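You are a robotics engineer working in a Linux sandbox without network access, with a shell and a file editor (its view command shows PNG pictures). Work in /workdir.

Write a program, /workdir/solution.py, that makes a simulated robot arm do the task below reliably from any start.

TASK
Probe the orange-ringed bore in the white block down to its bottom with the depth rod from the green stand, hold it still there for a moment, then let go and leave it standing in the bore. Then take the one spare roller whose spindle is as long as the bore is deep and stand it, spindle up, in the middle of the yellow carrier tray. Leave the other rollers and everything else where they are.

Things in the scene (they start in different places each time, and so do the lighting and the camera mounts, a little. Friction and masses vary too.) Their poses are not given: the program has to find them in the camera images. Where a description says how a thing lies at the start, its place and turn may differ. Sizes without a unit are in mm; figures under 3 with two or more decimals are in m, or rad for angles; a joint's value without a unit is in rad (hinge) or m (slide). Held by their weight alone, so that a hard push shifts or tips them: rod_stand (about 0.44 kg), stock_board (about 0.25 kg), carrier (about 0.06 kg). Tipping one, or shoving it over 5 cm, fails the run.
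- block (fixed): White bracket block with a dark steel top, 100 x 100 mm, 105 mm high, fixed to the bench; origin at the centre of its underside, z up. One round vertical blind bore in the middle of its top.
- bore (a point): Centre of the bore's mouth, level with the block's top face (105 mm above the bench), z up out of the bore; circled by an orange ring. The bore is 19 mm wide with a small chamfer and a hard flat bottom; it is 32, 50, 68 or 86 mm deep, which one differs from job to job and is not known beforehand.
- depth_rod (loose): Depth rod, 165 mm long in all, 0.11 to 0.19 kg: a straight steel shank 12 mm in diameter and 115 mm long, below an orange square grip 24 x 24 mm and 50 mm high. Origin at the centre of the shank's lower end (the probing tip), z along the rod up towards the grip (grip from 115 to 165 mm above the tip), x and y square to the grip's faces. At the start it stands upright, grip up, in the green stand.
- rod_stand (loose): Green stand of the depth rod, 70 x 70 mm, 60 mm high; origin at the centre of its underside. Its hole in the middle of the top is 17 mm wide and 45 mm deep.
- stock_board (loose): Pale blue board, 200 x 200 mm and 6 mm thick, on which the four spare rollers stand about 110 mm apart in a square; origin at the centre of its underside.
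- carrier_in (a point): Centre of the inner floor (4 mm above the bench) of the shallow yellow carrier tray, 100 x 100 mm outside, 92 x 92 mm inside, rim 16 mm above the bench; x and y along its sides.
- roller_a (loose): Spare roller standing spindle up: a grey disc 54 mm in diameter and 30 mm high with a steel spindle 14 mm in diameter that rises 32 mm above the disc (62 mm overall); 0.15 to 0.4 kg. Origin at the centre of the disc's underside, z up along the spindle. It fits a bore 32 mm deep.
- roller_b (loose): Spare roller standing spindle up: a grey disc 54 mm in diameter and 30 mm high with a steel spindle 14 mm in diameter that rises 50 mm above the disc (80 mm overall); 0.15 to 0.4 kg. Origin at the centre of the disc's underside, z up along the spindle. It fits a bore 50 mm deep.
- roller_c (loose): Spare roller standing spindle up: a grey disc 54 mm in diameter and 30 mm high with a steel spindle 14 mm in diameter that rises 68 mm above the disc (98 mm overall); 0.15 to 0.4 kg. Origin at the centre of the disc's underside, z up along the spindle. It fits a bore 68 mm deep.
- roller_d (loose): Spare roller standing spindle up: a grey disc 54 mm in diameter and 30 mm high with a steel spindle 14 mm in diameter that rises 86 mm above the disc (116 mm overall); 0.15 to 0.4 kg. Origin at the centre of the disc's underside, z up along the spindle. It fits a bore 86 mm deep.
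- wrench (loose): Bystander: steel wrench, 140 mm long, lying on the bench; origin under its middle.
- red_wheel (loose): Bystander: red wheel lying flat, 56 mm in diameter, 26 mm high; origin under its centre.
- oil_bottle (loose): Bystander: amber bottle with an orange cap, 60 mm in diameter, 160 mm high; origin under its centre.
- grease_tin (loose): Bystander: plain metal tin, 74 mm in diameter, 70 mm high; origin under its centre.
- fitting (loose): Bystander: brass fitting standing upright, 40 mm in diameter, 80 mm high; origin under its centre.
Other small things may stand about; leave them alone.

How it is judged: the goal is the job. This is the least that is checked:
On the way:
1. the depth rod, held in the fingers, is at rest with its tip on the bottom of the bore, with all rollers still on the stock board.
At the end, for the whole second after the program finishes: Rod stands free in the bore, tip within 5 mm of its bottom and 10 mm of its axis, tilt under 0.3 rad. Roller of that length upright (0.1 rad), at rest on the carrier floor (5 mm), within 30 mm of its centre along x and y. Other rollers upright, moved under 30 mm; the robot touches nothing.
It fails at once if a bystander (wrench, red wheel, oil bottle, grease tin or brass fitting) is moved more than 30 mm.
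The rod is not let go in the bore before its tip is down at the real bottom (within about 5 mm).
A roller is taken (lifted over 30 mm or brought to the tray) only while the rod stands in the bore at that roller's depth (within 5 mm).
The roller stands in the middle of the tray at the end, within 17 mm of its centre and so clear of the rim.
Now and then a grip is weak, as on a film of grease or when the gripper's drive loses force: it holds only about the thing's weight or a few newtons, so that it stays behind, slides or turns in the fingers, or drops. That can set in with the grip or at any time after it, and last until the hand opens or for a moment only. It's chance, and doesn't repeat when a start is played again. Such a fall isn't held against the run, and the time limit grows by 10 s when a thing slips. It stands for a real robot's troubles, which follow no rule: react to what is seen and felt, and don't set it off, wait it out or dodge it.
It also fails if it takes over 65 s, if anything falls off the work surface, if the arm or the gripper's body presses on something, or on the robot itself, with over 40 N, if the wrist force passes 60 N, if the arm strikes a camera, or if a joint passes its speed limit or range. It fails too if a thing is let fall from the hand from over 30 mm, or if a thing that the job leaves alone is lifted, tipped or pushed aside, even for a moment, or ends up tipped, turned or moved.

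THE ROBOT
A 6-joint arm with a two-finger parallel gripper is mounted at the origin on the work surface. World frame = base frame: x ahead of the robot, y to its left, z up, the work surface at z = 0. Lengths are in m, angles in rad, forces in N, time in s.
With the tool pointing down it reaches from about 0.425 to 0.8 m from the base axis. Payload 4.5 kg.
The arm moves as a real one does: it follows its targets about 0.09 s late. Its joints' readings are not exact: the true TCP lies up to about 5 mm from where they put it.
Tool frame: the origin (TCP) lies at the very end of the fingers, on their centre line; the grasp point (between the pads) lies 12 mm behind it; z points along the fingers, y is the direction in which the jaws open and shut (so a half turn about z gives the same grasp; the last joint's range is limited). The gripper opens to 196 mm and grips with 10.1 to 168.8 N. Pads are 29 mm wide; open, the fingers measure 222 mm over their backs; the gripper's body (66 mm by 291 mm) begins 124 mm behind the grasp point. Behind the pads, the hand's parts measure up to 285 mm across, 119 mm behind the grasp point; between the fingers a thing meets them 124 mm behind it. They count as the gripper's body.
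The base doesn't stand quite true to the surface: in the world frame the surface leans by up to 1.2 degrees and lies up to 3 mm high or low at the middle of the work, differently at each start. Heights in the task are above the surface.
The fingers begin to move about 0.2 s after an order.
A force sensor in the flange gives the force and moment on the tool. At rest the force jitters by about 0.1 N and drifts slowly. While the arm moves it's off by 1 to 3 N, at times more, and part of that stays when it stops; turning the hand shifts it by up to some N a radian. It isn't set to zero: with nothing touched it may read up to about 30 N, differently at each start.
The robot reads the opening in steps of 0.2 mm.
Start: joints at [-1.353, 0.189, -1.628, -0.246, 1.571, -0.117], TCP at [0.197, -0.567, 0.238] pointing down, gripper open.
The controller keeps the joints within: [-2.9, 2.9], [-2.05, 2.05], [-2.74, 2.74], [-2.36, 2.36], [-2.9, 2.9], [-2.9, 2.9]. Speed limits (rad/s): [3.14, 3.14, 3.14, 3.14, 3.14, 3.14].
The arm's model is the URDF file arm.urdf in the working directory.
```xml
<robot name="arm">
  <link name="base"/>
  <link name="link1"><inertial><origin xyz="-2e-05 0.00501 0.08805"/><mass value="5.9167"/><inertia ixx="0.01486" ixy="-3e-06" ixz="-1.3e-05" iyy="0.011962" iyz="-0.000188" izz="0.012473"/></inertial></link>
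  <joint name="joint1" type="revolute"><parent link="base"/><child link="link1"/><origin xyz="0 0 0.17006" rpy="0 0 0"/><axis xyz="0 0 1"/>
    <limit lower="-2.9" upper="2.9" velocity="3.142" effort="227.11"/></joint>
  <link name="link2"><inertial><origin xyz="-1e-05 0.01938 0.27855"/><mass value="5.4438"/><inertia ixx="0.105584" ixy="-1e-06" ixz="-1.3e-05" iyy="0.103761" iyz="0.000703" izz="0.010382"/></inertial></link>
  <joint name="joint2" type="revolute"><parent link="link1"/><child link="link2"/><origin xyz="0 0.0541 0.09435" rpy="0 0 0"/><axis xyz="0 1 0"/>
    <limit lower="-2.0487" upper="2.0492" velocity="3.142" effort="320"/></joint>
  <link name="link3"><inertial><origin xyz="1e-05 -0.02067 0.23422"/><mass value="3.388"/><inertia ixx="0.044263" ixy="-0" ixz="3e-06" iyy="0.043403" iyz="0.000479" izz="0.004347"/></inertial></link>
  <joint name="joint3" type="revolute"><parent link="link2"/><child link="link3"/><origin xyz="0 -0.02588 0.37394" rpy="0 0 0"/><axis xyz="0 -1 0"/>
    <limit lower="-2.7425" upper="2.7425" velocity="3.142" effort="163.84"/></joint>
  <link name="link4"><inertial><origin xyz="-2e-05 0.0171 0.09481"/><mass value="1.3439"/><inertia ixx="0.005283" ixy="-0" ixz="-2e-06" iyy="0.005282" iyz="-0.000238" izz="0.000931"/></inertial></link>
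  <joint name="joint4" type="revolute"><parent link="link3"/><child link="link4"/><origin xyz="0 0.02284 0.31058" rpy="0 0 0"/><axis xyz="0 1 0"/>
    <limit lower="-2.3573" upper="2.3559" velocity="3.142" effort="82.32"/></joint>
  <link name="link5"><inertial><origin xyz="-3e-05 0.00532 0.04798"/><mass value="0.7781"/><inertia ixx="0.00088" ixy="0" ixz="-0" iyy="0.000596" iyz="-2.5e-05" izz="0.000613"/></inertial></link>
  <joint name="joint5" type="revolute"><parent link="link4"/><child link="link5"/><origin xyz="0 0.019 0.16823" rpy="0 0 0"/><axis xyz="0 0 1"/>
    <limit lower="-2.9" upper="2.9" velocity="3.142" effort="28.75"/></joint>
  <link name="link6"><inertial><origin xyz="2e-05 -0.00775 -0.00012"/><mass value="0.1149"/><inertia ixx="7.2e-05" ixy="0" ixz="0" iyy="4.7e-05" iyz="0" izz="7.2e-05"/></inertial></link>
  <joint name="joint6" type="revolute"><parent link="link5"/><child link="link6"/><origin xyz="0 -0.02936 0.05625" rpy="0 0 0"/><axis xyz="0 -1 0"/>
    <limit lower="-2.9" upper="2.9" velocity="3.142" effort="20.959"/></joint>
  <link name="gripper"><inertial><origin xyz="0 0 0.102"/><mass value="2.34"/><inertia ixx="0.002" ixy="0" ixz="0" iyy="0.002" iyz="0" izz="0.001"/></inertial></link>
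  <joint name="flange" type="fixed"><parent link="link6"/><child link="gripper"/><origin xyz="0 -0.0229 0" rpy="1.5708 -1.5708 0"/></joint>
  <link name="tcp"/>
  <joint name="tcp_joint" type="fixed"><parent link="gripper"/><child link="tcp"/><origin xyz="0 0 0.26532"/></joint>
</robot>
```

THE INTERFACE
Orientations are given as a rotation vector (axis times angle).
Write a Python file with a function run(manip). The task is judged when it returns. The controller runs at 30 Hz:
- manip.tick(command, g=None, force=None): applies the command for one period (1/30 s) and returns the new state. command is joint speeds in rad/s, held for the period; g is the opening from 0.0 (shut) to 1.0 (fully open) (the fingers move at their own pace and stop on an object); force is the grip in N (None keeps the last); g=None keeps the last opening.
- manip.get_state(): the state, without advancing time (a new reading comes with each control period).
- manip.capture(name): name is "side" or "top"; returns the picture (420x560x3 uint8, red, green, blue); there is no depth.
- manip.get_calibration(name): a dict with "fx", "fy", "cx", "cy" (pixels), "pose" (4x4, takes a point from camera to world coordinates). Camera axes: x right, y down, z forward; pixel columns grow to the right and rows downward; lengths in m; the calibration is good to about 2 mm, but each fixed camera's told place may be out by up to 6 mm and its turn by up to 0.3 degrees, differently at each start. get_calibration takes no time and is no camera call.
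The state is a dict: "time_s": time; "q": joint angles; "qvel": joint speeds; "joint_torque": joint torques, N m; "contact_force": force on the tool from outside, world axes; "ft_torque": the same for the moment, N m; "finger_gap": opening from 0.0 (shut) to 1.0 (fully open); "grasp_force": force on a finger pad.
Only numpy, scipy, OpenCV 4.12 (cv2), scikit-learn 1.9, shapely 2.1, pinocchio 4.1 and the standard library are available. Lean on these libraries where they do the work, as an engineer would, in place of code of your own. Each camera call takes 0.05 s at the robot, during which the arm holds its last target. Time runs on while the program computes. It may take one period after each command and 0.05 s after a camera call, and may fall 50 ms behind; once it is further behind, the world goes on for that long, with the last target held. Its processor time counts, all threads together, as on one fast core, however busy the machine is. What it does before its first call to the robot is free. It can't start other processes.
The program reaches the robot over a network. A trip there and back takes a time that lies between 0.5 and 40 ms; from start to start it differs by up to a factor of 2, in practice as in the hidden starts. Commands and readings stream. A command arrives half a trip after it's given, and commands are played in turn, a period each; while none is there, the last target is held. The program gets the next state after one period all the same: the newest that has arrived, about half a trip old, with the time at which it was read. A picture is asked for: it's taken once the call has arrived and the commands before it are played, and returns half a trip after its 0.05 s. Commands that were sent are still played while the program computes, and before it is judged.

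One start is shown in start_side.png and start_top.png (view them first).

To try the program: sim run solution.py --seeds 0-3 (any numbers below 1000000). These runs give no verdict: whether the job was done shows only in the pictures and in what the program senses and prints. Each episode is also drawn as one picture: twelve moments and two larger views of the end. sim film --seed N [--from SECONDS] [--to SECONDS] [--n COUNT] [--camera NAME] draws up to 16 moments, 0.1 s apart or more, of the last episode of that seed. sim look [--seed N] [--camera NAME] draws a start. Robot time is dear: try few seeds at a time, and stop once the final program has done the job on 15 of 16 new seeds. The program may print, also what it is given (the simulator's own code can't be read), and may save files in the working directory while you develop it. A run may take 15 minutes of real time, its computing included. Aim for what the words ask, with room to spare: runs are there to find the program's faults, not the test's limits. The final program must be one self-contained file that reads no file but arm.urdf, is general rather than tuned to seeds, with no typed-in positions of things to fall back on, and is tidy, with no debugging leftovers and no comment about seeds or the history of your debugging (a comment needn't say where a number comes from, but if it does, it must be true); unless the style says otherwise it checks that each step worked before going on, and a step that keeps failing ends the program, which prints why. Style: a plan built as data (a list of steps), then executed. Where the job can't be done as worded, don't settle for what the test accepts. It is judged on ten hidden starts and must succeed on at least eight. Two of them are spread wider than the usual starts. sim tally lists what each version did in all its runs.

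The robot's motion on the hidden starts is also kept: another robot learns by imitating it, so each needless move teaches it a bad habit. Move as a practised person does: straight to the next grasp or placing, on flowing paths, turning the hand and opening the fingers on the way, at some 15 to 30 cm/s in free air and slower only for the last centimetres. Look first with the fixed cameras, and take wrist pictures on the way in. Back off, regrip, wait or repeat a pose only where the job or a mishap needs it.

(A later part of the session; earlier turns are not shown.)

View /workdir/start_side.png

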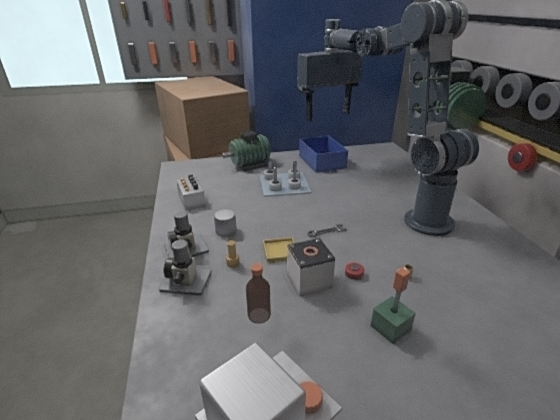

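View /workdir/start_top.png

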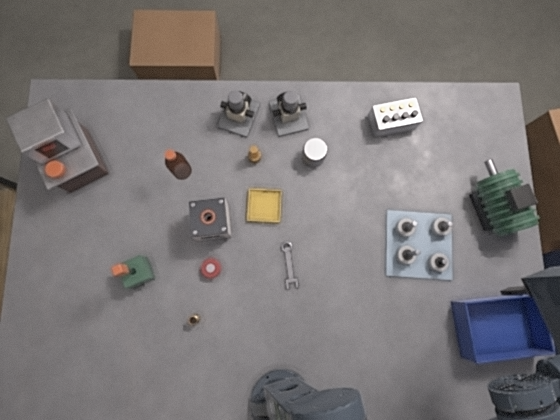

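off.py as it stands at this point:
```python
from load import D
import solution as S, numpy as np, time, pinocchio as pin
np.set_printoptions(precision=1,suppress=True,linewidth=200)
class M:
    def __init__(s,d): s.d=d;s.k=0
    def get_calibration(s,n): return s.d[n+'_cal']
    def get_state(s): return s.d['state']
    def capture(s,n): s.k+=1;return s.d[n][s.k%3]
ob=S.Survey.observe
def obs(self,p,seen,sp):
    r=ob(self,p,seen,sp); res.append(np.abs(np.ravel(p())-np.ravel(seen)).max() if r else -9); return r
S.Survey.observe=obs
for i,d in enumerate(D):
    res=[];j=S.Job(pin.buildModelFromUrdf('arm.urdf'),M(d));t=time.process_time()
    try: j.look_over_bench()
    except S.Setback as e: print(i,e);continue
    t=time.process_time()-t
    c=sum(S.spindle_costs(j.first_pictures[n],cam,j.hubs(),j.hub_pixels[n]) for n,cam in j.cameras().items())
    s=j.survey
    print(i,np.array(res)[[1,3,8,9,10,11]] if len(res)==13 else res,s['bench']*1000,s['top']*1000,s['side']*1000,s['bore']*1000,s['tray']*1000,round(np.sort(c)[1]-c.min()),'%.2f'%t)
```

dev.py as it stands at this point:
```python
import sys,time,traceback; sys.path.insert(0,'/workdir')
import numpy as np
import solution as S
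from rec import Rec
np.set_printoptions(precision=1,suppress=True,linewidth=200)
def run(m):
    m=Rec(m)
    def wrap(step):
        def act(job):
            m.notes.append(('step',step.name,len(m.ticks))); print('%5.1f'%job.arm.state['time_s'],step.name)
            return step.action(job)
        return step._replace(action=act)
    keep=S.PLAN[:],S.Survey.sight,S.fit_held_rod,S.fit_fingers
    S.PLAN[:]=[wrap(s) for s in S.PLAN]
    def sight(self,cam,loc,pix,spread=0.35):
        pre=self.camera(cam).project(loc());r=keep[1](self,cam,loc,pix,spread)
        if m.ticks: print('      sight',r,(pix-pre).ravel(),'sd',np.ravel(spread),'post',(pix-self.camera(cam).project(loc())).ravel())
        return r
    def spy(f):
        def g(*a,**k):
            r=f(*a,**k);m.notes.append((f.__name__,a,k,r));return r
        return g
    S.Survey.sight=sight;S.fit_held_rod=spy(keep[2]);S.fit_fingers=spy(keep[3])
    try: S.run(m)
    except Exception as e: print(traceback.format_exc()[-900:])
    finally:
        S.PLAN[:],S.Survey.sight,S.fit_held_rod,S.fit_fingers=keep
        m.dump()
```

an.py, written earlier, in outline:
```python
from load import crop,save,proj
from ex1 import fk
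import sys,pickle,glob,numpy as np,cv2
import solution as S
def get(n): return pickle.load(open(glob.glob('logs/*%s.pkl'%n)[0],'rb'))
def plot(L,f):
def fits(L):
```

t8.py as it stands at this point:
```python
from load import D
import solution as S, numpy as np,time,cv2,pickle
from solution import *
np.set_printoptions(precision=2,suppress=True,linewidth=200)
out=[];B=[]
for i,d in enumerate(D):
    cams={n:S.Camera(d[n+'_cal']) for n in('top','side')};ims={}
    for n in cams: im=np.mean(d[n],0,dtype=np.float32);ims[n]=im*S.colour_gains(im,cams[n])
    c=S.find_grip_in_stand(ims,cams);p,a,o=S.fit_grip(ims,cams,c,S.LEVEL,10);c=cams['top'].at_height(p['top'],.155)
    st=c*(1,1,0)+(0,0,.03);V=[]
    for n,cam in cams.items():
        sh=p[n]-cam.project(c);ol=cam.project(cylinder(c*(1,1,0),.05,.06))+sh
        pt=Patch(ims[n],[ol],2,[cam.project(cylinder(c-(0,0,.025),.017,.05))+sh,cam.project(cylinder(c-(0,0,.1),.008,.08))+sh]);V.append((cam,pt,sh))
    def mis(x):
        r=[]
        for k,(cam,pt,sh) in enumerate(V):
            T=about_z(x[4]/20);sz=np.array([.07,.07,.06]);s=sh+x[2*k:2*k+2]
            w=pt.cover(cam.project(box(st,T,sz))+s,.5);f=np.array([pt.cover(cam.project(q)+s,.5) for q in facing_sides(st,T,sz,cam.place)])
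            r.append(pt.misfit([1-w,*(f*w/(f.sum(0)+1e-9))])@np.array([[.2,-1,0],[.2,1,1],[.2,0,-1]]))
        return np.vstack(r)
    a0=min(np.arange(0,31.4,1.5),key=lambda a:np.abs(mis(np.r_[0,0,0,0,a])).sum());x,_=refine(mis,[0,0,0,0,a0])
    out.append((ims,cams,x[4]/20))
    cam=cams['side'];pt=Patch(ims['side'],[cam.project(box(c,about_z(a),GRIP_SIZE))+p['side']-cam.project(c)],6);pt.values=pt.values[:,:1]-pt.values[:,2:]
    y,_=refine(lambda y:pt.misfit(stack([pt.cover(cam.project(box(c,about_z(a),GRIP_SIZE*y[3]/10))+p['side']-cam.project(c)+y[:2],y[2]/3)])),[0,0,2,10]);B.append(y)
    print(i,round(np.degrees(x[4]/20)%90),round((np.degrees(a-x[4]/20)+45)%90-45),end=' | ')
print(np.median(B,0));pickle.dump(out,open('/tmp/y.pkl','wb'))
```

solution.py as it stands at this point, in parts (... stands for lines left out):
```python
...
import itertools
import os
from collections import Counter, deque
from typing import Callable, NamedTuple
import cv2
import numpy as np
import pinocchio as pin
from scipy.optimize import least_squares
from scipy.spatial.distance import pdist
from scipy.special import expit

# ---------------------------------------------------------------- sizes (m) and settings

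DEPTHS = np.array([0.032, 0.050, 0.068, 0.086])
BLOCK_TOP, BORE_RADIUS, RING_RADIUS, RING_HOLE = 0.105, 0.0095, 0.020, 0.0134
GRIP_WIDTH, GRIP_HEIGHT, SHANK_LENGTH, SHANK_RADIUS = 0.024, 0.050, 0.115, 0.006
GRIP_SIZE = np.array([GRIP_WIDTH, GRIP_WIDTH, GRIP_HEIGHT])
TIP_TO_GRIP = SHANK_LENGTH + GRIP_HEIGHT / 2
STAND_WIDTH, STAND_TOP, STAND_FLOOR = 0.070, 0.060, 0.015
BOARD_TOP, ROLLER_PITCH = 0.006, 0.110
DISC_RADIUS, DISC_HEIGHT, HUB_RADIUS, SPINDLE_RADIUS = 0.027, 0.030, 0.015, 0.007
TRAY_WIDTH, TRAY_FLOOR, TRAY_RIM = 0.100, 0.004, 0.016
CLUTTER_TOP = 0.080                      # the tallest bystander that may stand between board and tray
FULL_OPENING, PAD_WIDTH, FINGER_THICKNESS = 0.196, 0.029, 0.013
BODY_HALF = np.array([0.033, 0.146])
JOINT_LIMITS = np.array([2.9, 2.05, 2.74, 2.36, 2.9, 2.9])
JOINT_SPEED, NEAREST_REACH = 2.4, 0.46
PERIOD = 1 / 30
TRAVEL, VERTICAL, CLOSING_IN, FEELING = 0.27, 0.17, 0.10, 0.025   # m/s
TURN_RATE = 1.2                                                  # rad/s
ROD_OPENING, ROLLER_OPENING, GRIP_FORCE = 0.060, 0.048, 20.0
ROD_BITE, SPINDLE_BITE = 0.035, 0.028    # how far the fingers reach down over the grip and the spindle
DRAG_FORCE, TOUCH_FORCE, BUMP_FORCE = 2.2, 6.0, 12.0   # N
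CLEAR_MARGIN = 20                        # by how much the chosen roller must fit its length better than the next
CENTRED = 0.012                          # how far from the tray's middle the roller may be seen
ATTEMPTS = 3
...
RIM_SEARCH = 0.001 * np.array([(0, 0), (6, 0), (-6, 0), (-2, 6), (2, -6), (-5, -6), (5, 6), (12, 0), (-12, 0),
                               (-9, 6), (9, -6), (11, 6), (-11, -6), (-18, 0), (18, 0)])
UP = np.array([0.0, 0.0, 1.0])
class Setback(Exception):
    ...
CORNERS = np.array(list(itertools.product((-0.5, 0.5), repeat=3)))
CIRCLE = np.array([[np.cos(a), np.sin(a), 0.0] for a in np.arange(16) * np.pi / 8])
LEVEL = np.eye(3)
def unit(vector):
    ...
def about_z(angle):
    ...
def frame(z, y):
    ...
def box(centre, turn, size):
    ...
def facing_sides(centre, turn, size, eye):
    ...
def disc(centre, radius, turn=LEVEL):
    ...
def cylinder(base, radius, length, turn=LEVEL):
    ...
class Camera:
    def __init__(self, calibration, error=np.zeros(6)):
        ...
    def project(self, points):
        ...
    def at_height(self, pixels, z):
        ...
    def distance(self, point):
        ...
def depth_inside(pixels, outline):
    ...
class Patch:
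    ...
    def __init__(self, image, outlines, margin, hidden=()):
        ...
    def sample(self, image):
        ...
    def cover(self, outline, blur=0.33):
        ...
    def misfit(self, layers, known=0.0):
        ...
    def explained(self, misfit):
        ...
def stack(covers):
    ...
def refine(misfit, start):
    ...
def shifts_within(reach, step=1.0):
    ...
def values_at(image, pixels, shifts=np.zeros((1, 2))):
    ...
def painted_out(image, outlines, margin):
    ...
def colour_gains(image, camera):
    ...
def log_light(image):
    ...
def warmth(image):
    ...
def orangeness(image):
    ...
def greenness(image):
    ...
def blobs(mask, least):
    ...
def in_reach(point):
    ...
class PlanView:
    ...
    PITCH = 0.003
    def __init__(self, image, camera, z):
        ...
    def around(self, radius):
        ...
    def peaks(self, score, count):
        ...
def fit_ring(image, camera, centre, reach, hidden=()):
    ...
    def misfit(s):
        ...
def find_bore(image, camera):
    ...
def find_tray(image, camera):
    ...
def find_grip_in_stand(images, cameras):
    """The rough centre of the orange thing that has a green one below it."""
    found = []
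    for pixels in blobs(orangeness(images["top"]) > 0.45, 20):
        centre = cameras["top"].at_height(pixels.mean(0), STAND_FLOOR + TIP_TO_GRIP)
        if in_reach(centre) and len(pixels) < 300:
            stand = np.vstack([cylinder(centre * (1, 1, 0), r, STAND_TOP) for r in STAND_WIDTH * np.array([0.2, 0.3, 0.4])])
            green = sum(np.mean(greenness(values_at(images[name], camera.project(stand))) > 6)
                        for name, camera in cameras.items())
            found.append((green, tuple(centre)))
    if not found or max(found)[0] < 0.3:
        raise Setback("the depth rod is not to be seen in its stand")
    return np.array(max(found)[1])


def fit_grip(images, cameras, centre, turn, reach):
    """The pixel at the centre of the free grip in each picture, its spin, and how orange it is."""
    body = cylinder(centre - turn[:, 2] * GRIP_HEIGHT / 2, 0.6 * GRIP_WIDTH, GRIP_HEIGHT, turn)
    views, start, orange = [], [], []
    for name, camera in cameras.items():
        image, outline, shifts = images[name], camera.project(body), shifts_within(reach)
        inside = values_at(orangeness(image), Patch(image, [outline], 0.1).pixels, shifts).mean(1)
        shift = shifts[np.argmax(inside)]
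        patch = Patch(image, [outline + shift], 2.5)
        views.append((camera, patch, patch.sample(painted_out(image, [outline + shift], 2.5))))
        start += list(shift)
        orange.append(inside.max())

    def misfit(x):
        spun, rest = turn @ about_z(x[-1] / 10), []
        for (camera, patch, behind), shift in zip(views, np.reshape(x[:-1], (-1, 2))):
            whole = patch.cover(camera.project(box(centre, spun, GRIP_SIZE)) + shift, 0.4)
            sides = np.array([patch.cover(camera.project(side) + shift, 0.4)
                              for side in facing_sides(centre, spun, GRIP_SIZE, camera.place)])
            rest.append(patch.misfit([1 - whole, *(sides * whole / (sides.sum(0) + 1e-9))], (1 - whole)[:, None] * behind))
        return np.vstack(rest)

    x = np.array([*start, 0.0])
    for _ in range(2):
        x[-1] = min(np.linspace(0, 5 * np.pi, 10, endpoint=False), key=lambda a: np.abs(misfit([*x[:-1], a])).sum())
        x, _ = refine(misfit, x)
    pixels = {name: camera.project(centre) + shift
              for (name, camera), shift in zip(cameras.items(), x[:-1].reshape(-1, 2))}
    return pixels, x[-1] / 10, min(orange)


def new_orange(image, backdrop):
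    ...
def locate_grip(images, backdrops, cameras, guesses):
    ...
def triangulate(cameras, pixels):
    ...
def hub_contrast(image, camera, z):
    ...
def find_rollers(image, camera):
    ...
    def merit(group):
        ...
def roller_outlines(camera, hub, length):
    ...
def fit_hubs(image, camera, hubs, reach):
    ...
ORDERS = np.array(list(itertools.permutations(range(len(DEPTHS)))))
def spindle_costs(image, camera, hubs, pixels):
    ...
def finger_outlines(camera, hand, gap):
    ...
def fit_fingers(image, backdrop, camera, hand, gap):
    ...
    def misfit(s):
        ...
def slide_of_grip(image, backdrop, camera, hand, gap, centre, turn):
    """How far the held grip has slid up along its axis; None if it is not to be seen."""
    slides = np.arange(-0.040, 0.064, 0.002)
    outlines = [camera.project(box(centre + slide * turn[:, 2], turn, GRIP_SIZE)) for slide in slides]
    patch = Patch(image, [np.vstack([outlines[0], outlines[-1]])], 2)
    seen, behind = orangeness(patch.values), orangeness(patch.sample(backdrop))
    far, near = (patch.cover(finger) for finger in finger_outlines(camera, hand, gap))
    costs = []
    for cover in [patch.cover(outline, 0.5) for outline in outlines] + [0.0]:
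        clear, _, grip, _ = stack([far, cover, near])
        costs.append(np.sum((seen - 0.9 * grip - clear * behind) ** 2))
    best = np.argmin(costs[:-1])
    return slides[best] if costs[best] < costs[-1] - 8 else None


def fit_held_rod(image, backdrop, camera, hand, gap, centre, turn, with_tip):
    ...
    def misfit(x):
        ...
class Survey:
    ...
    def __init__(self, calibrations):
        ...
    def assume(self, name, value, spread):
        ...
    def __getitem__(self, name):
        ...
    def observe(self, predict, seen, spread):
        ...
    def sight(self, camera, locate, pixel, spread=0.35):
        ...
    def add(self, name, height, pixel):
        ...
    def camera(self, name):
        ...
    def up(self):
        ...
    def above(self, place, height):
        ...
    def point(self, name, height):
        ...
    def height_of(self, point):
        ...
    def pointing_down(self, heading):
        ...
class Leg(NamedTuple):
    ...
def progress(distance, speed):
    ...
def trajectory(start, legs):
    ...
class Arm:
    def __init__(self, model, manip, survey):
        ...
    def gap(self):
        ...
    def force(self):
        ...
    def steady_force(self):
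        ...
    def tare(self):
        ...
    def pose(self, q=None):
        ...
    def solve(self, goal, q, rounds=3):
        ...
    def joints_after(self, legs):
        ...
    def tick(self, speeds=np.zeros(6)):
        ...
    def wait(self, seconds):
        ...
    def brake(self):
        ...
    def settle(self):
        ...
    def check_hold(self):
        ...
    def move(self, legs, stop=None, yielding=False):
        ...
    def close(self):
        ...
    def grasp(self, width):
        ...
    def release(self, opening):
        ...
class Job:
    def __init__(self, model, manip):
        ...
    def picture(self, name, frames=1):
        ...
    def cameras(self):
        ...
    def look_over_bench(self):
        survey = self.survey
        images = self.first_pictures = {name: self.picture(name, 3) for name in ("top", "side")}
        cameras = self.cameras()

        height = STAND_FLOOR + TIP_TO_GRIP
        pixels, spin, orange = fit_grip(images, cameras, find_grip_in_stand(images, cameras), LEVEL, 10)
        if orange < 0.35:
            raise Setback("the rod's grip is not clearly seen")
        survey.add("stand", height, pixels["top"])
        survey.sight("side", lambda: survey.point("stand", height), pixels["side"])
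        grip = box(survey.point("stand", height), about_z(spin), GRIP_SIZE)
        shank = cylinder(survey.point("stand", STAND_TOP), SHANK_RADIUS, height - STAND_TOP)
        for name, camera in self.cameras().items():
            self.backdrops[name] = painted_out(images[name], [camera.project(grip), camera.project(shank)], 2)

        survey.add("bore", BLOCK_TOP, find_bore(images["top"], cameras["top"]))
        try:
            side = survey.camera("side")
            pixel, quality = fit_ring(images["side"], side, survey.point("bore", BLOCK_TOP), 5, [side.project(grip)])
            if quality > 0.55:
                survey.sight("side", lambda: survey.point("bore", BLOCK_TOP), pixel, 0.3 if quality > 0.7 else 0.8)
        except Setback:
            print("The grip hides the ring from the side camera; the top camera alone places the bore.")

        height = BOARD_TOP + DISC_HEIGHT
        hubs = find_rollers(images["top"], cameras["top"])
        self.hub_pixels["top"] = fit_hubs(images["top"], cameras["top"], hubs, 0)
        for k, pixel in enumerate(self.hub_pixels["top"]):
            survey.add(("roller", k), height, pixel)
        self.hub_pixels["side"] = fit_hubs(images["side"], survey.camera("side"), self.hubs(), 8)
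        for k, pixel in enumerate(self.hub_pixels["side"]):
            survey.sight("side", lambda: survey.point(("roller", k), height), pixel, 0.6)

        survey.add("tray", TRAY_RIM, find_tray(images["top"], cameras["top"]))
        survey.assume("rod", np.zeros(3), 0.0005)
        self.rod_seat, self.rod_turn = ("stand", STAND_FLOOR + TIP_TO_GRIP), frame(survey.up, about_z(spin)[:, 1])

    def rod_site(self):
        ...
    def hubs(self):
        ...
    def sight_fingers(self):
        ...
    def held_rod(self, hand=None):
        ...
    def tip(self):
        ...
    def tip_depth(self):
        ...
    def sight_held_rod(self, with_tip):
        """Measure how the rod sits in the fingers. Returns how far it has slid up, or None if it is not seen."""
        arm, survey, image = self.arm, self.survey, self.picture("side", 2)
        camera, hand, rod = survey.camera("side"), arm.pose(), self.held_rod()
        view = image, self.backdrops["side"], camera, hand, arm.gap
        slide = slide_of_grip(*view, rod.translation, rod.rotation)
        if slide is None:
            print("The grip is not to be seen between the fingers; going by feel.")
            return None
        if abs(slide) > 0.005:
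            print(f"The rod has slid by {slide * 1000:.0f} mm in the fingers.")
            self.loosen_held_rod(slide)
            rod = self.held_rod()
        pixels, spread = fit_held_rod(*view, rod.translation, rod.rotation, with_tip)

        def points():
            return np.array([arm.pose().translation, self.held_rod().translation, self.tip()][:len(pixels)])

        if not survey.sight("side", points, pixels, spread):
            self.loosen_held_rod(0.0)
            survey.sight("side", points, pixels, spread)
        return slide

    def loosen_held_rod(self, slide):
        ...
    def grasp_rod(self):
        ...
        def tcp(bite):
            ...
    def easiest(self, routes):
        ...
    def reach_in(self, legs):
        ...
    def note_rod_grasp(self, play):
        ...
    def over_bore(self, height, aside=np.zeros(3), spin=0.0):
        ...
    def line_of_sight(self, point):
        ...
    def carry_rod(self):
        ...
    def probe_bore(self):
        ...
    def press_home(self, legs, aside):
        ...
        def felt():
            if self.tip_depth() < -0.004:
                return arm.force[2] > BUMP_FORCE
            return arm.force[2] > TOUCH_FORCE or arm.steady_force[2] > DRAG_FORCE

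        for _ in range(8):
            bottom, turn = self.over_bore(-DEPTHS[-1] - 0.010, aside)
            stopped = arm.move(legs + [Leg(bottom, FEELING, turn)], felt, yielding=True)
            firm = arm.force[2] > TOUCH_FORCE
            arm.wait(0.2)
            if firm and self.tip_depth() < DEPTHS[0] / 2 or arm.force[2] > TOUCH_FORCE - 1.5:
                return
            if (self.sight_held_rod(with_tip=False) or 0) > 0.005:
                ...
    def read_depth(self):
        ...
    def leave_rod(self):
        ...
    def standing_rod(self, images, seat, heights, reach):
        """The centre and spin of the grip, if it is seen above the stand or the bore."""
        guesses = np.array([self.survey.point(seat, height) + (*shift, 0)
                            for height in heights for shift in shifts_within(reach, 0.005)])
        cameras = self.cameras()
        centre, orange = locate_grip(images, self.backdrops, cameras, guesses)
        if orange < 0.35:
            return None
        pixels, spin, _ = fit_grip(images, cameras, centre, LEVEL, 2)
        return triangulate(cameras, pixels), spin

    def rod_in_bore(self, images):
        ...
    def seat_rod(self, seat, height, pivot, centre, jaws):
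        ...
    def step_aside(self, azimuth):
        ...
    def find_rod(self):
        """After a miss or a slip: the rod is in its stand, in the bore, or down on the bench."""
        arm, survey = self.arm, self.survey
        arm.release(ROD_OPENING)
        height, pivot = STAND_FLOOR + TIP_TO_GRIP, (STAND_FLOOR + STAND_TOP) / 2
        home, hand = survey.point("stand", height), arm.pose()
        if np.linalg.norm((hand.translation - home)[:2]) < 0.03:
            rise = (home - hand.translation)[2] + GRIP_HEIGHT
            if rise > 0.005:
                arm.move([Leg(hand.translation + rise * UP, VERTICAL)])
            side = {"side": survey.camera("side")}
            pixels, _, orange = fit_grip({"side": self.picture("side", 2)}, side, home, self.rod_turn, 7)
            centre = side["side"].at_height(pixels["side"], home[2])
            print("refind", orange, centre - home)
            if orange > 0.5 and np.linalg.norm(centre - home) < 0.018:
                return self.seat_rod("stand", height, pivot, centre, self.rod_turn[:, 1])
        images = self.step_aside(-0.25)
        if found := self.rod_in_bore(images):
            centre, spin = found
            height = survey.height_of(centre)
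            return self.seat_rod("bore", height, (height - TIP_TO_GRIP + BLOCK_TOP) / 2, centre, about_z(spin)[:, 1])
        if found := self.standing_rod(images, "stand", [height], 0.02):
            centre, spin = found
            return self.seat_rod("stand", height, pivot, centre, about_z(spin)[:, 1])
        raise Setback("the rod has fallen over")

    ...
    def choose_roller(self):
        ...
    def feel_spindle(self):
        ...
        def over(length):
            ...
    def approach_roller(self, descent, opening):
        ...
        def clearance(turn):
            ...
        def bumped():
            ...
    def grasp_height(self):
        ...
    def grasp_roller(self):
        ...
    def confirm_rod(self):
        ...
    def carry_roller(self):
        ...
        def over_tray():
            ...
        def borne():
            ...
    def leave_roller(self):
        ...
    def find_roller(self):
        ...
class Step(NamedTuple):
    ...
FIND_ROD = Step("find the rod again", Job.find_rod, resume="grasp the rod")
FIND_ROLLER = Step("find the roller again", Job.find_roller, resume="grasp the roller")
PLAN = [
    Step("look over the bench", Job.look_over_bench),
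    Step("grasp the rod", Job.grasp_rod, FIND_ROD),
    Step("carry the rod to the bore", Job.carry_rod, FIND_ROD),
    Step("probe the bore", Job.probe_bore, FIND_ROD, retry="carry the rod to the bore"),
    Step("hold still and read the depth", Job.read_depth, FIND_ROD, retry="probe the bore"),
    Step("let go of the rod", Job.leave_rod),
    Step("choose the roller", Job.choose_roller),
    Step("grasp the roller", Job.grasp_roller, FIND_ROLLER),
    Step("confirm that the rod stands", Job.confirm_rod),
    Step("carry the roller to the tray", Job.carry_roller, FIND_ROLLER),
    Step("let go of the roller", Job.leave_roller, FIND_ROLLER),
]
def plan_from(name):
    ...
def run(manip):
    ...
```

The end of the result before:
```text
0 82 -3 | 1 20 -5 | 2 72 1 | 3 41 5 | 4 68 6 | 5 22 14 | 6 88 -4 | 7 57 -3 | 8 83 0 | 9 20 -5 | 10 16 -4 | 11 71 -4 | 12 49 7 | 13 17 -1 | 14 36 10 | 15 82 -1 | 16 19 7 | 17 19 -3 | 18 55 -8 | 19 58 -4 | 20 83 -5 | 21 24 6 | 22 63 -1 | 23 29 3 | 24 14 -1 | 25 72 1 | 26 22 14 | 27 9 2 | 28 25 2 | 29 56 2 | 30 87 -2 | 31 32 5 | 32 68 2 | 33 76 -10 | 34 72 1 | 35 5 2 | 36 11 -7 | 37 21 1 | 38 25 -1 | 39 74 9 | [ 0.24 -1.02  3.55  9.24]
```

```bash
cd /workdir; cat > t9.py <<'E'
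import solution as S, numpy as np,time,cv2,pickle,itertools
from solution import *
np.set_printoptions(precision=1,suppress=True,linewidth=200)
out=pickle.load(open('/tmp/y.pkl','rb'))
def fg(images, cameras, centre, turn, reach,bl,bc,wc,mp,sc):
    body = cylinder(centre - turn[:, 2] * GRIP_HEIGHT / 2, 0.6 * GRIP_WIDTH, GRIP_HEIGHT, turn)
    views, start = [], []
    for name, camera in cameras.items():
        image, outline, shifts = images[name], camera.project(body), shifts_within(reach)
        inside = values_at(orangeness(image), Patch(image, [outline], 0.1).pixels, shifts).mean(1)
        shift = shifts[np.argmax(inside)]
        patch = Patch(image, [outline + shift], 3)
        views.append((camera, patch, patch.sample(painted_out(image, [outline + shift], mp))))
        start += list(shift)
    Y=np.array([[.3],[.59],[.11]]);C=np.array([[1,0],[-1,1],[0,-1]])*wc
    def misfit(x):
        spun, rest = turn @ about_z(x[-1] / 10), []
        for (camera, patch, behind), shift in zip(views, np.reshape(x[:-1], (-1, 2))):
            dw = depth_inside(patch.pixels,camera.project(box(centre, spun, GRIP_SIZE*sc)) + shift)
            ds = np.array([depth_inside(patch.pixels,camera.project(side) + shift) for side in facing_sides(centre, spun, GRIP_SIZE*sc, camera.place)])
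            for b,M in((bl,Y),(bc,C)):
                whole=expit(dw/b);sides=expit(ds/b)
                rest.append((patch.misfit([1 - whole, *(sides * whole / (sides.sum(0) + 1e-9))], (1 - whole)[:, None] * behind)@M).ravel())
        return np.concatenate(rest)
    x = np.array([*start, 0.0])
    for _ in range(2):
        x[-1] = min(np.linspace(0, 5 * np.pi, 10, endpoint=False), key=lambda a: np.abs(misfit([*x[:-1], a])).sum())
        x, _ = refine(misfit, x)
    return x[-1]/10
for P in [(.33,1.2,1,2.5,1),(.33,1.2,.4,2.5,1),(.33,1.2,.4,1.5,1),(.25,1.2,.4,2,.95),(.33,1.2,.4,2,.95),(.33,1.2,1,2,.95),(.33,.8,.4,2,.92),(.33,1.2,.1,2,.95)]:
    e=np.array([(np.degrees(fg(ims,cams,find_grip_in_stand(ims,cams),LEVEL,10,*P)-y)+45)%90-45 for ims,cams,y in out])
    print(P,e.std().round(1),np.sort(np.abs(e))[[20,-4,-3,-2,-1]])
E
OMP_NUM_THREADS=1 python t9.py
```

```text
(0.33, 1.2, 1, 2.5, 1) 4.7 [ 3.1  8.4  9.2 12.8 13.8]
(0.33, 1.2, 0.4, 2.5, 1) 5.3 [ 3.5  9.2 10.5 14.1 14.6]
(0.33, 1.2, 0.4, 1.5, 1) 5.3 [ 3.2  9.  10.3 14.1 15.2]
(0.25, 1.2, 0.4, 2, 0.95) 3.0 [2.4 5.8 5.8 5.9 5.9]
(0.33, 1.2, 0.4, 2, 0.95) 2.9 [2.4 5.7 5.8 6.1 6.2]
(0.33, 1.2, 1, 2, 0.95) 3.0 [2.2 5.3 5.7 5.7 5.8]
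(0.33, 0.8, 0.4, 2, 0.92) 2.6 [1.7 4.4 4.8 5.  5.3]
(0.33, 1.2, 0.1, 2, 0.95) 3.0 [2.3 5.7 5.8 6.2 6.9]
```

```bash
cd /workdir; python - <<'E'
s=open('base.txt').read()
def rep(a,b):
    global s
    assert a in s,a
    s=s.replace(a,b)
def between(a,b,new):
    global s
    i=s.index(a);j=s.index(b,i);s=s[:i]+new+s[j:]
rep("GRIP_SIZE = np.array([GRIP_WIDTH, GRIP_WIDTH, GRIP_HEIGHT])","GRIP_SIZE = np.array([GRIP_WIDTH, GRIP_WIDTH, GRIP_HEIGHT]) - 0.002   # as it looks, with its rounded edges")
rep("painted_out(image, [outline + shift], 2.5)","painted_out(image, [outline + shift], 2)")
rep("patch.cover(outline, 0.5) for outline in outlines] + [0.0]","patch.cover(outline, 1.0) for outline in outlines] + [0.0]")
rep("far, near = (patch.cover(finger) for","far, near = (patch.cover(finger, 1.0) for")
rep("seen - 0.9 * grip","seen - 0.8 * grip")
rep("costs[-1] - 8","costs[-1] - 5")
rep("maxlen=8","maxlen=12")
open('base.txt','w').write(s)
s=open('job.txt').read()
between("        if abs(slide) > 0.005:","\n        def points",'''        centre = rod.act(slide * UP) if abs(slide) > 0.007 else rod.translation
        pixels, spread = fit_held_rod(*view, centre, rod.rotation, with_tip)
        moved = pixels[:2] - camera.project(np.array([hand.translation, rod.translation]))
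        metre = (camera.project(rod.act(0.01 * UP)) - camera.project(rod.translation)) / 0.01
        slide = (moved[1] - moved[0]) @ metre / (metre @ metre)
        print("slide", slide, centre - rod.translation)
        if abs(slide) > (0.008 if with_tip else SLID):
            print(f"The rod has slid by {slide * 1000:.0f} mm in the fingers.")
            self.loosen_held_rod(slide)
''')
rep("or 0) > 0.005:","or 0) > SLID:")
rep("if orange < 0.35:\n            raise","if orange < 0.2:\n            raise")
rep("if orange < 0.35:\n            return None","if orange < 0.2:\n            return None")
rep("if orange > 0.5 and","if orange > 0.3 and")
rep("        if orange < 0.2:\n            return None","        print('standing',seat,orange)\n        if orange < 0.2:\n            return None")
open('job.txt','w').write(s)
s=open('base.txt').read()
rep("CENTRED =","SLID = 0.0045                            # a seen shift of the rod in the fingers that counts as a slide\nCENTRED =")
rep('orangeness(images["top"]) > 0.45, 20','orangeness(images["top"]) > 0.35, 20')
rep("len(pixels) < 300","len(pixels) < 400")
open('base.txt','w').write(s)
E
cat base.txt job.txt > solution.py; OMP_NUM_THREADS=1 python off.py | cut -c1-60 | grep -v '^[0-9]* \[0\.'
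OMP_NUM_THREADS=1 python - <<'E'
import pickle
from solution import *
out=pickle.load(open('/tmp/y.pkl','rb'))
e=np.array([(np.degrees(fit_grip(ims,cams,find_grip_in_stand(ims,cams),LEVEL,10)[1]-y)+45)%90-45 for ims,cams,y in out]);print(e.std(),np.abs(e).max())
E
sim run dev.py --seeds 4-9 | grep -v -e '^ *[0-9.]* [a-z]' -e printed
```

```text
2.693408616065333 6.185652677053788
seed 4: ran (23.23 s, 0.42 s of it while the program computed)
    The rod stops 33.8 mm deep: the bore is 32 mm.
    Done.
seed 5: ran (23.69 s, 0.43 s of it while the program computed)
    The rod stops 86.1 mm deep: the bore is 86 mm.
    The roller is seen 2 mm from the middle of the tray.
    Done.
seed 6: ran (25.25 s, 0.38 s of it while the program computed)
    The rod stops 86.0 mm deep: the bore is 86 mm.
    Done.
seed 7: ran (26.72 s, 0.62 s of it while the program computed)
    The rod stops 68.8 mm deep: the bore is 68 mm.
    Could not carry the roller to the tray: it slipped out of the fingers.
    The roller is seen 4 mm from the middle of the tray.
    Done.
seed 8: ran (26.68 s, 0.4 s of it while the program computed)
    The tip came down on the rim of the bore.
    The tip came down on the rim of the bore.
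    The rod stops 87.5 mm deep: the bore is 86 mm.
    The roller is seen 3 mm from the middle of the tray.
    Done.
seed 9: ran (22.76 s, 0.43 s of it while the program computed)
    The rod stops 31.9 mm deep: the bore is 32 mm.
    The roller is seen 6 mm from the middle of the tray.
    Done.
seed 4 drawn, picture: /workdir/pics/film_52_4.png
seed 5 drawn, picture: /workdir/pics/film_52_5.png
seed 6 drawn, picture: /workdir/pics/film_52_6.png
seed 7 drawn, picture: /workdir/pics/film_52_7.png
seed 8 drawn, picture: /workdir/pics/film_52_8.png
seed 9 drawn, picture: /workdir/pics/film_52_9.png
```

```bash
cd /workdir; python - <<'E'
from an import *
import os
fs=sorted(glob.glob('logs/*.pkl'),key=os.path.getmtime)[-6:]
o=[]
for f in fs:
    L=pickle.load(open(f,'rb'));t=L['ticks'][-1][3]['time_s'];names=[n[1] for n in L['notes'] if n[0]=='step'];print(f,t,len(names))
    if len(names)>11: plot(L,'/tmp/p7.png')
    elif t>25: plot(L,'/tmp/p.png');o=fits(L)+o
    else: o+=fits(L)
o+=[o[0]*0]*(-len(o)%6)
save('/tmp/f.png',np.vstack([np.hstack(o[i:i+6]) for i in range(0,len(o),6)]))
E
```

View /tmp/p7.png

View /tmp/p.png

View /tmp/f.png

```text
logs/21186445553.pkl 21.9333 11
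logs/21189557711.pkl 22.2833 11
logs/21189783662.pkl 23.95 11
logs/21197782254.pkl 25.3667 14
logs/21210333707.pkl 25.3333 11
logs/21212036234.pkl 21.4083 11
```

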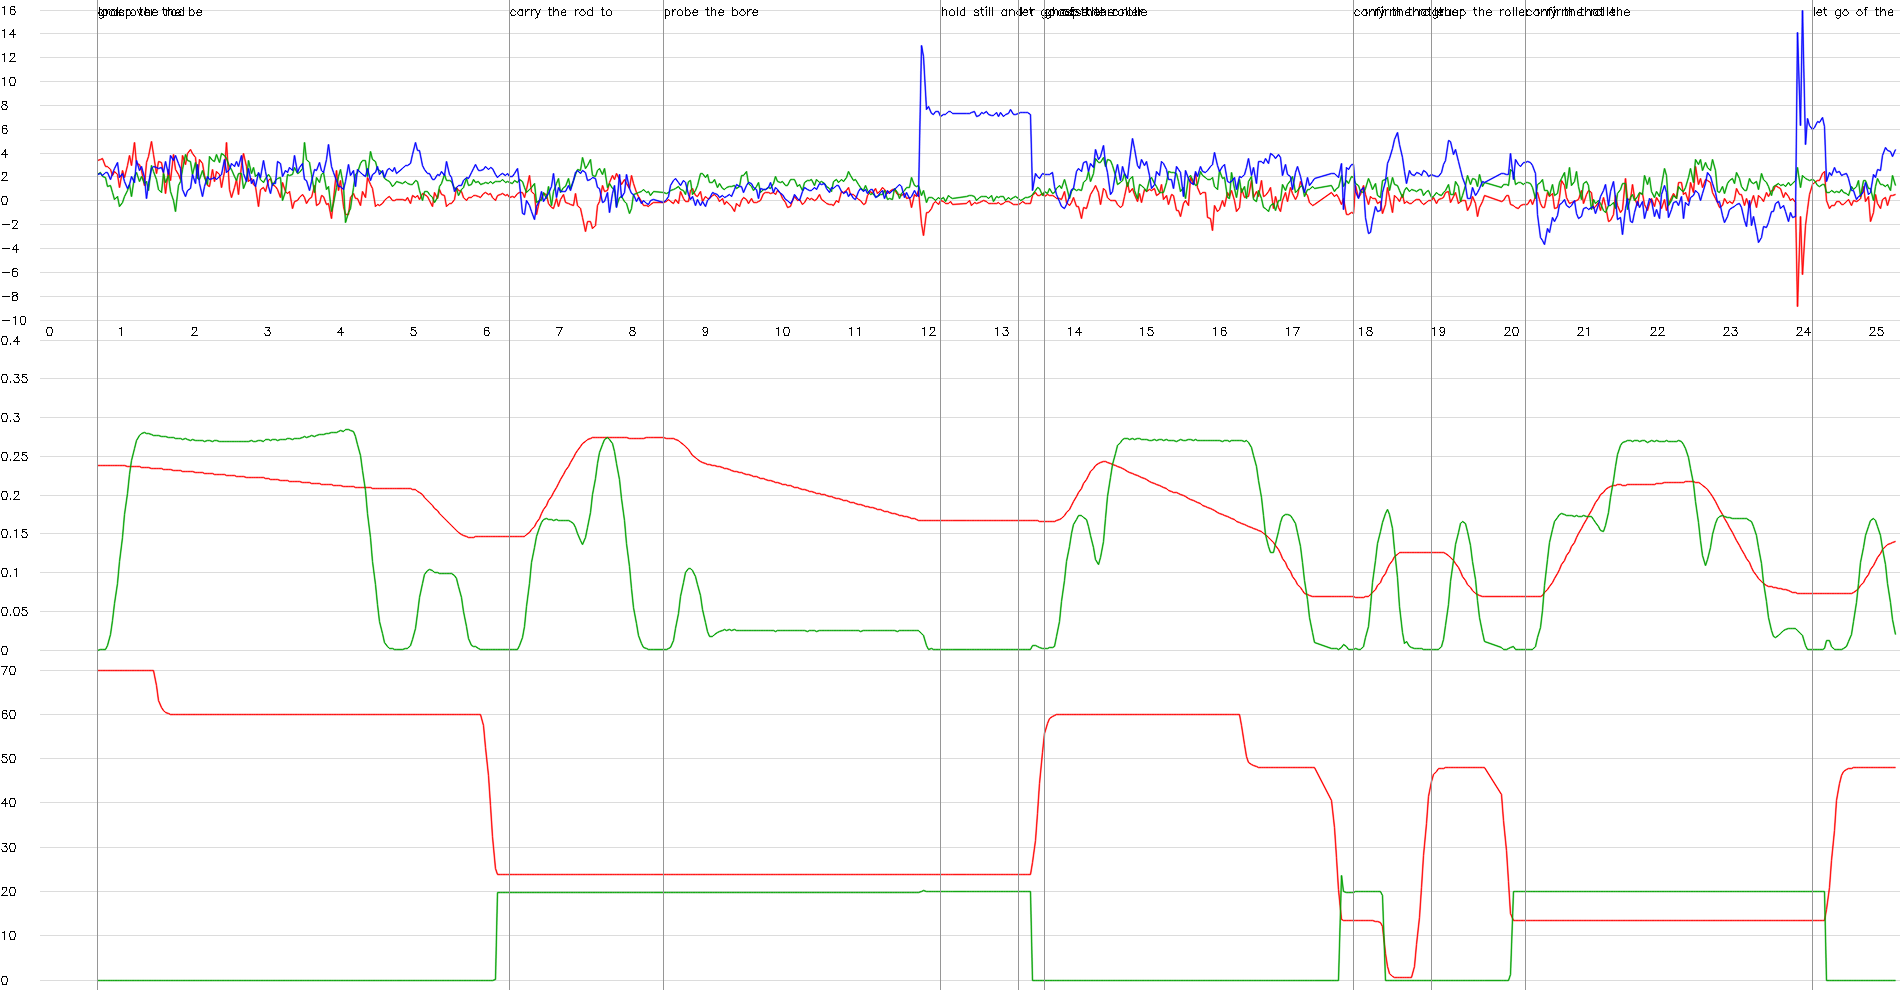

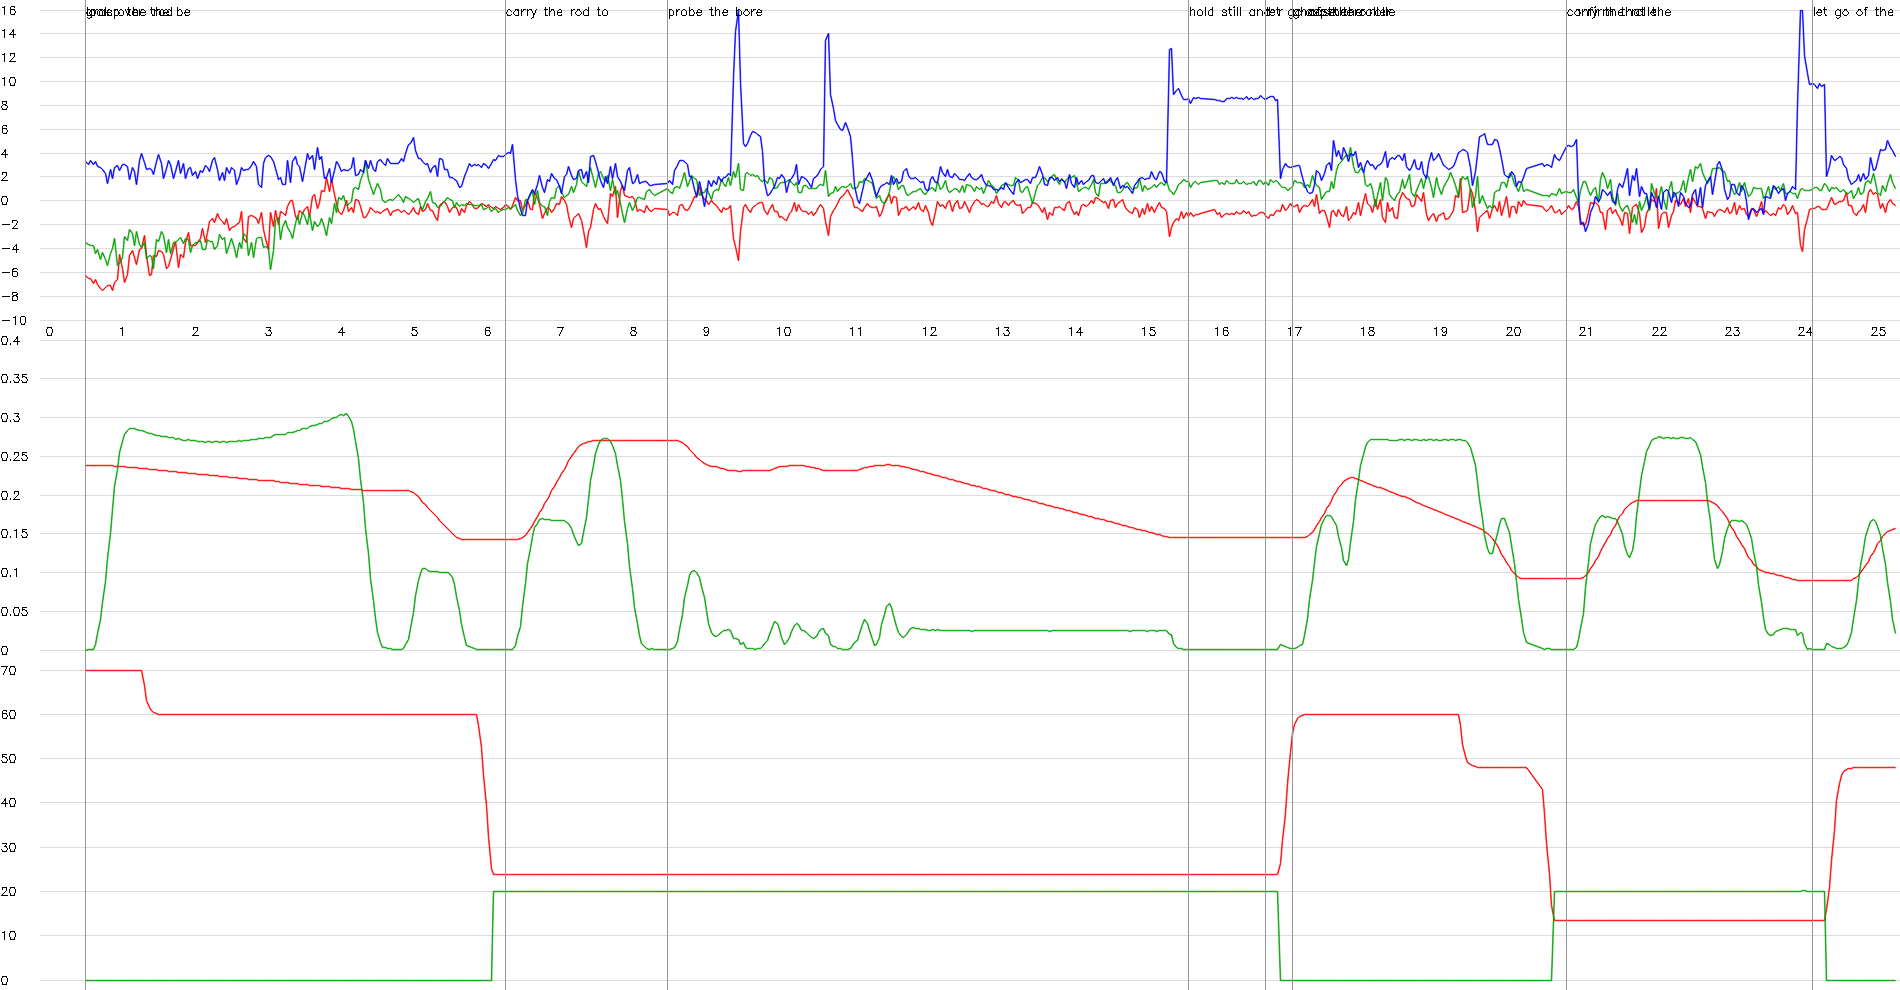

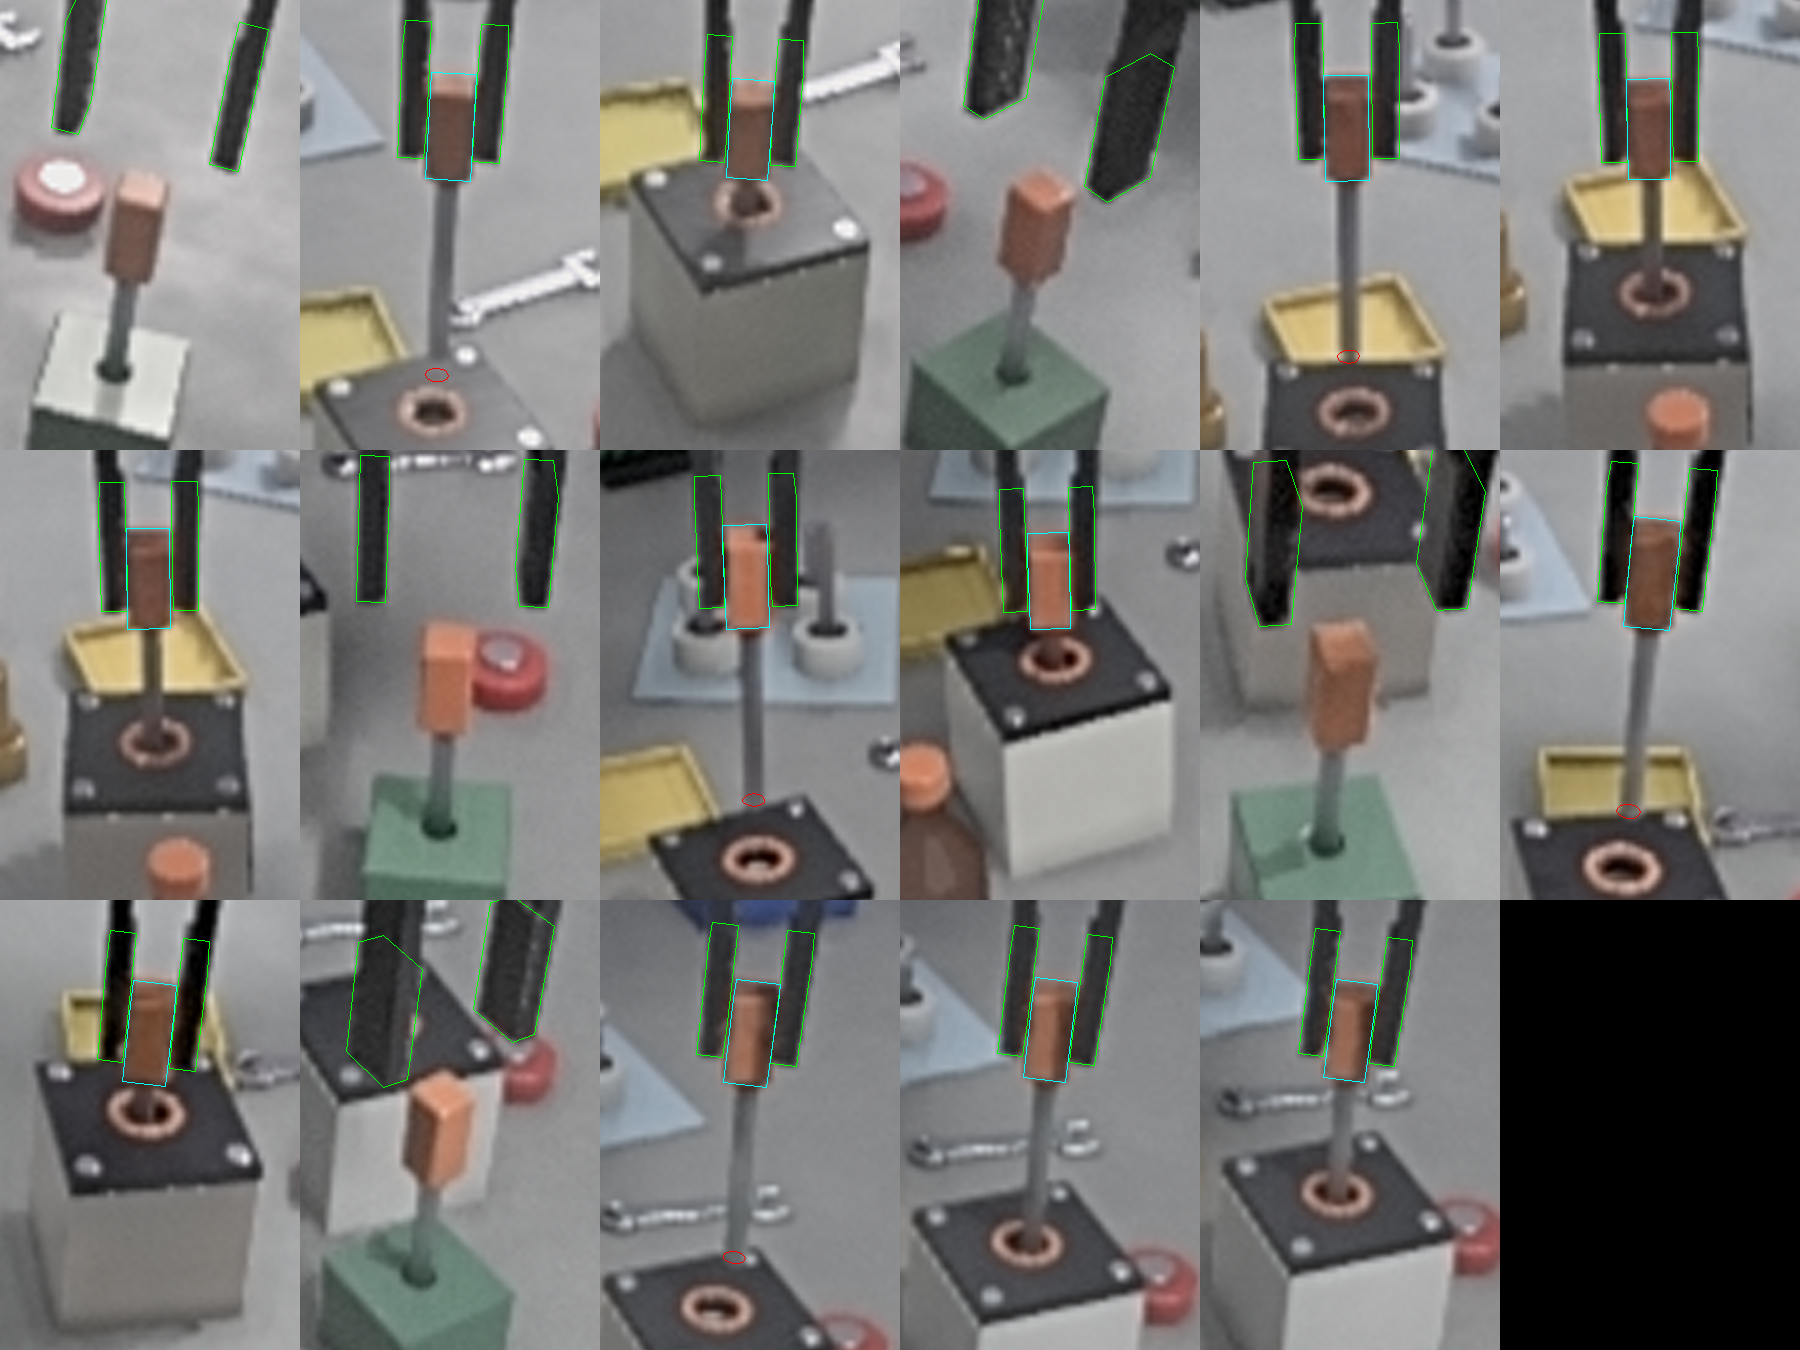

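```bash
cd /workdir; python - <<'E'
from an import *
import os
np.set_printoptions(precision=1,suppress=True,linewidth=200)
for f in sorted(glob.glob('logs/*.pkl'),key=os.path.getmtime)[2:]:
    L=pickle.load(open(f,'rb'));st={n[1]:n[2] for n in L['notes'] if n[0]=='step'}
    a,b=st['probe the bore'],st['hold still and read the depth']
    F=np.array([x[3]['contact_force'][2] for x in L['ticks']]);z=F[a-4:a].mean();G=F[a+20:b]-z;e=np.argmax(G>5)
    G=G[:e-1];m=np.array([np.median(G[i:i+12]) for i in range(max(1,len(G)-11))])
    r=[]
    for n in L['notes']:
        if n[0]=='fit_held_rod' and len(n[3][0])==3:
            im,bg,cam,hand,gap,ce,tu=n[1][:7];d=n[3][0]-cam.project(np.array([hand.translation,ce,ce-.14*tu[:,2]]));r=[d[0],d[1]-d[0],d[2]-d[1],n[3][1][2]]
    print(f,'med max %.1f min %.1f raw %.1f peak %.1f'%(m.max(),m.min(),G.max(),F[a:b].max()-z),*r)
E
```

```text
logs/20932236064.pkl med max 0.7 min 0.0 raw 1.1 peak 12.6
logs/20935298486.pkl med max 0.4 min -0.2 raw 0.8 peak 15.7 [-0.3  1.1] [-0.9 -0.7] [ 1.6 -0.5] [0.3 0.5]
logs/20936671285.pkl med max 0.7 min -0.2 raw 1.4 peak 14.7 [-0.3 -0.9] [0.8 0.2] [-1.2  0.7] [0.3 0.5]
logs/20937128039.pkl med max 1.1 min 0.1 raw 1.7 peak 18.9 [-0.9 -0.3] [ 0.4 -0.4] [ 0.1 -0.4] [0.3 0.7]
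logs/21186445553.pkl med max 0.5 min 0.1 raw 1.0 peak 15.9 [-0.3 -0.1] [-0.3  0.3] [-0.5  0.1] [0.3 0.7]
logs/21189557711.pkl med max 0.6 min -0.1 raw 1.4 peak 17.3 [-0.4 -0.2] [-0.3  0.2] [ 0.1 -0.6] [0.3 0.5]
logs/21189783662.pkl med max 0.6 min -0.5 raw 1.1 peak 18.3 [ 0.2 -0.7] [-0.2  0.3] [0.1 0.5] [0.3 0.6]
logs/21197782254.pkl med max 1.2 min 0.4 raw 1.7 peak 13.2 [-0.6 -0.1] [0.2 0. ] [ 0.2 -0.6] [0.3 0.6]
logs/21210333707.pkl med max 0.6 min 0.6 raw 0.9 peak 15.2 [-0.2  0.1] [ 0.1 -0.1] [-0.  4.] [0.3 0.7]
logs/21212036234.pkl med max 0.5 min 0.5 raw 1.2 peak 17.2 [-0.3  0.4] [0.2 0.9] [ 2.2 -0.5] [0.3 0.4]
```

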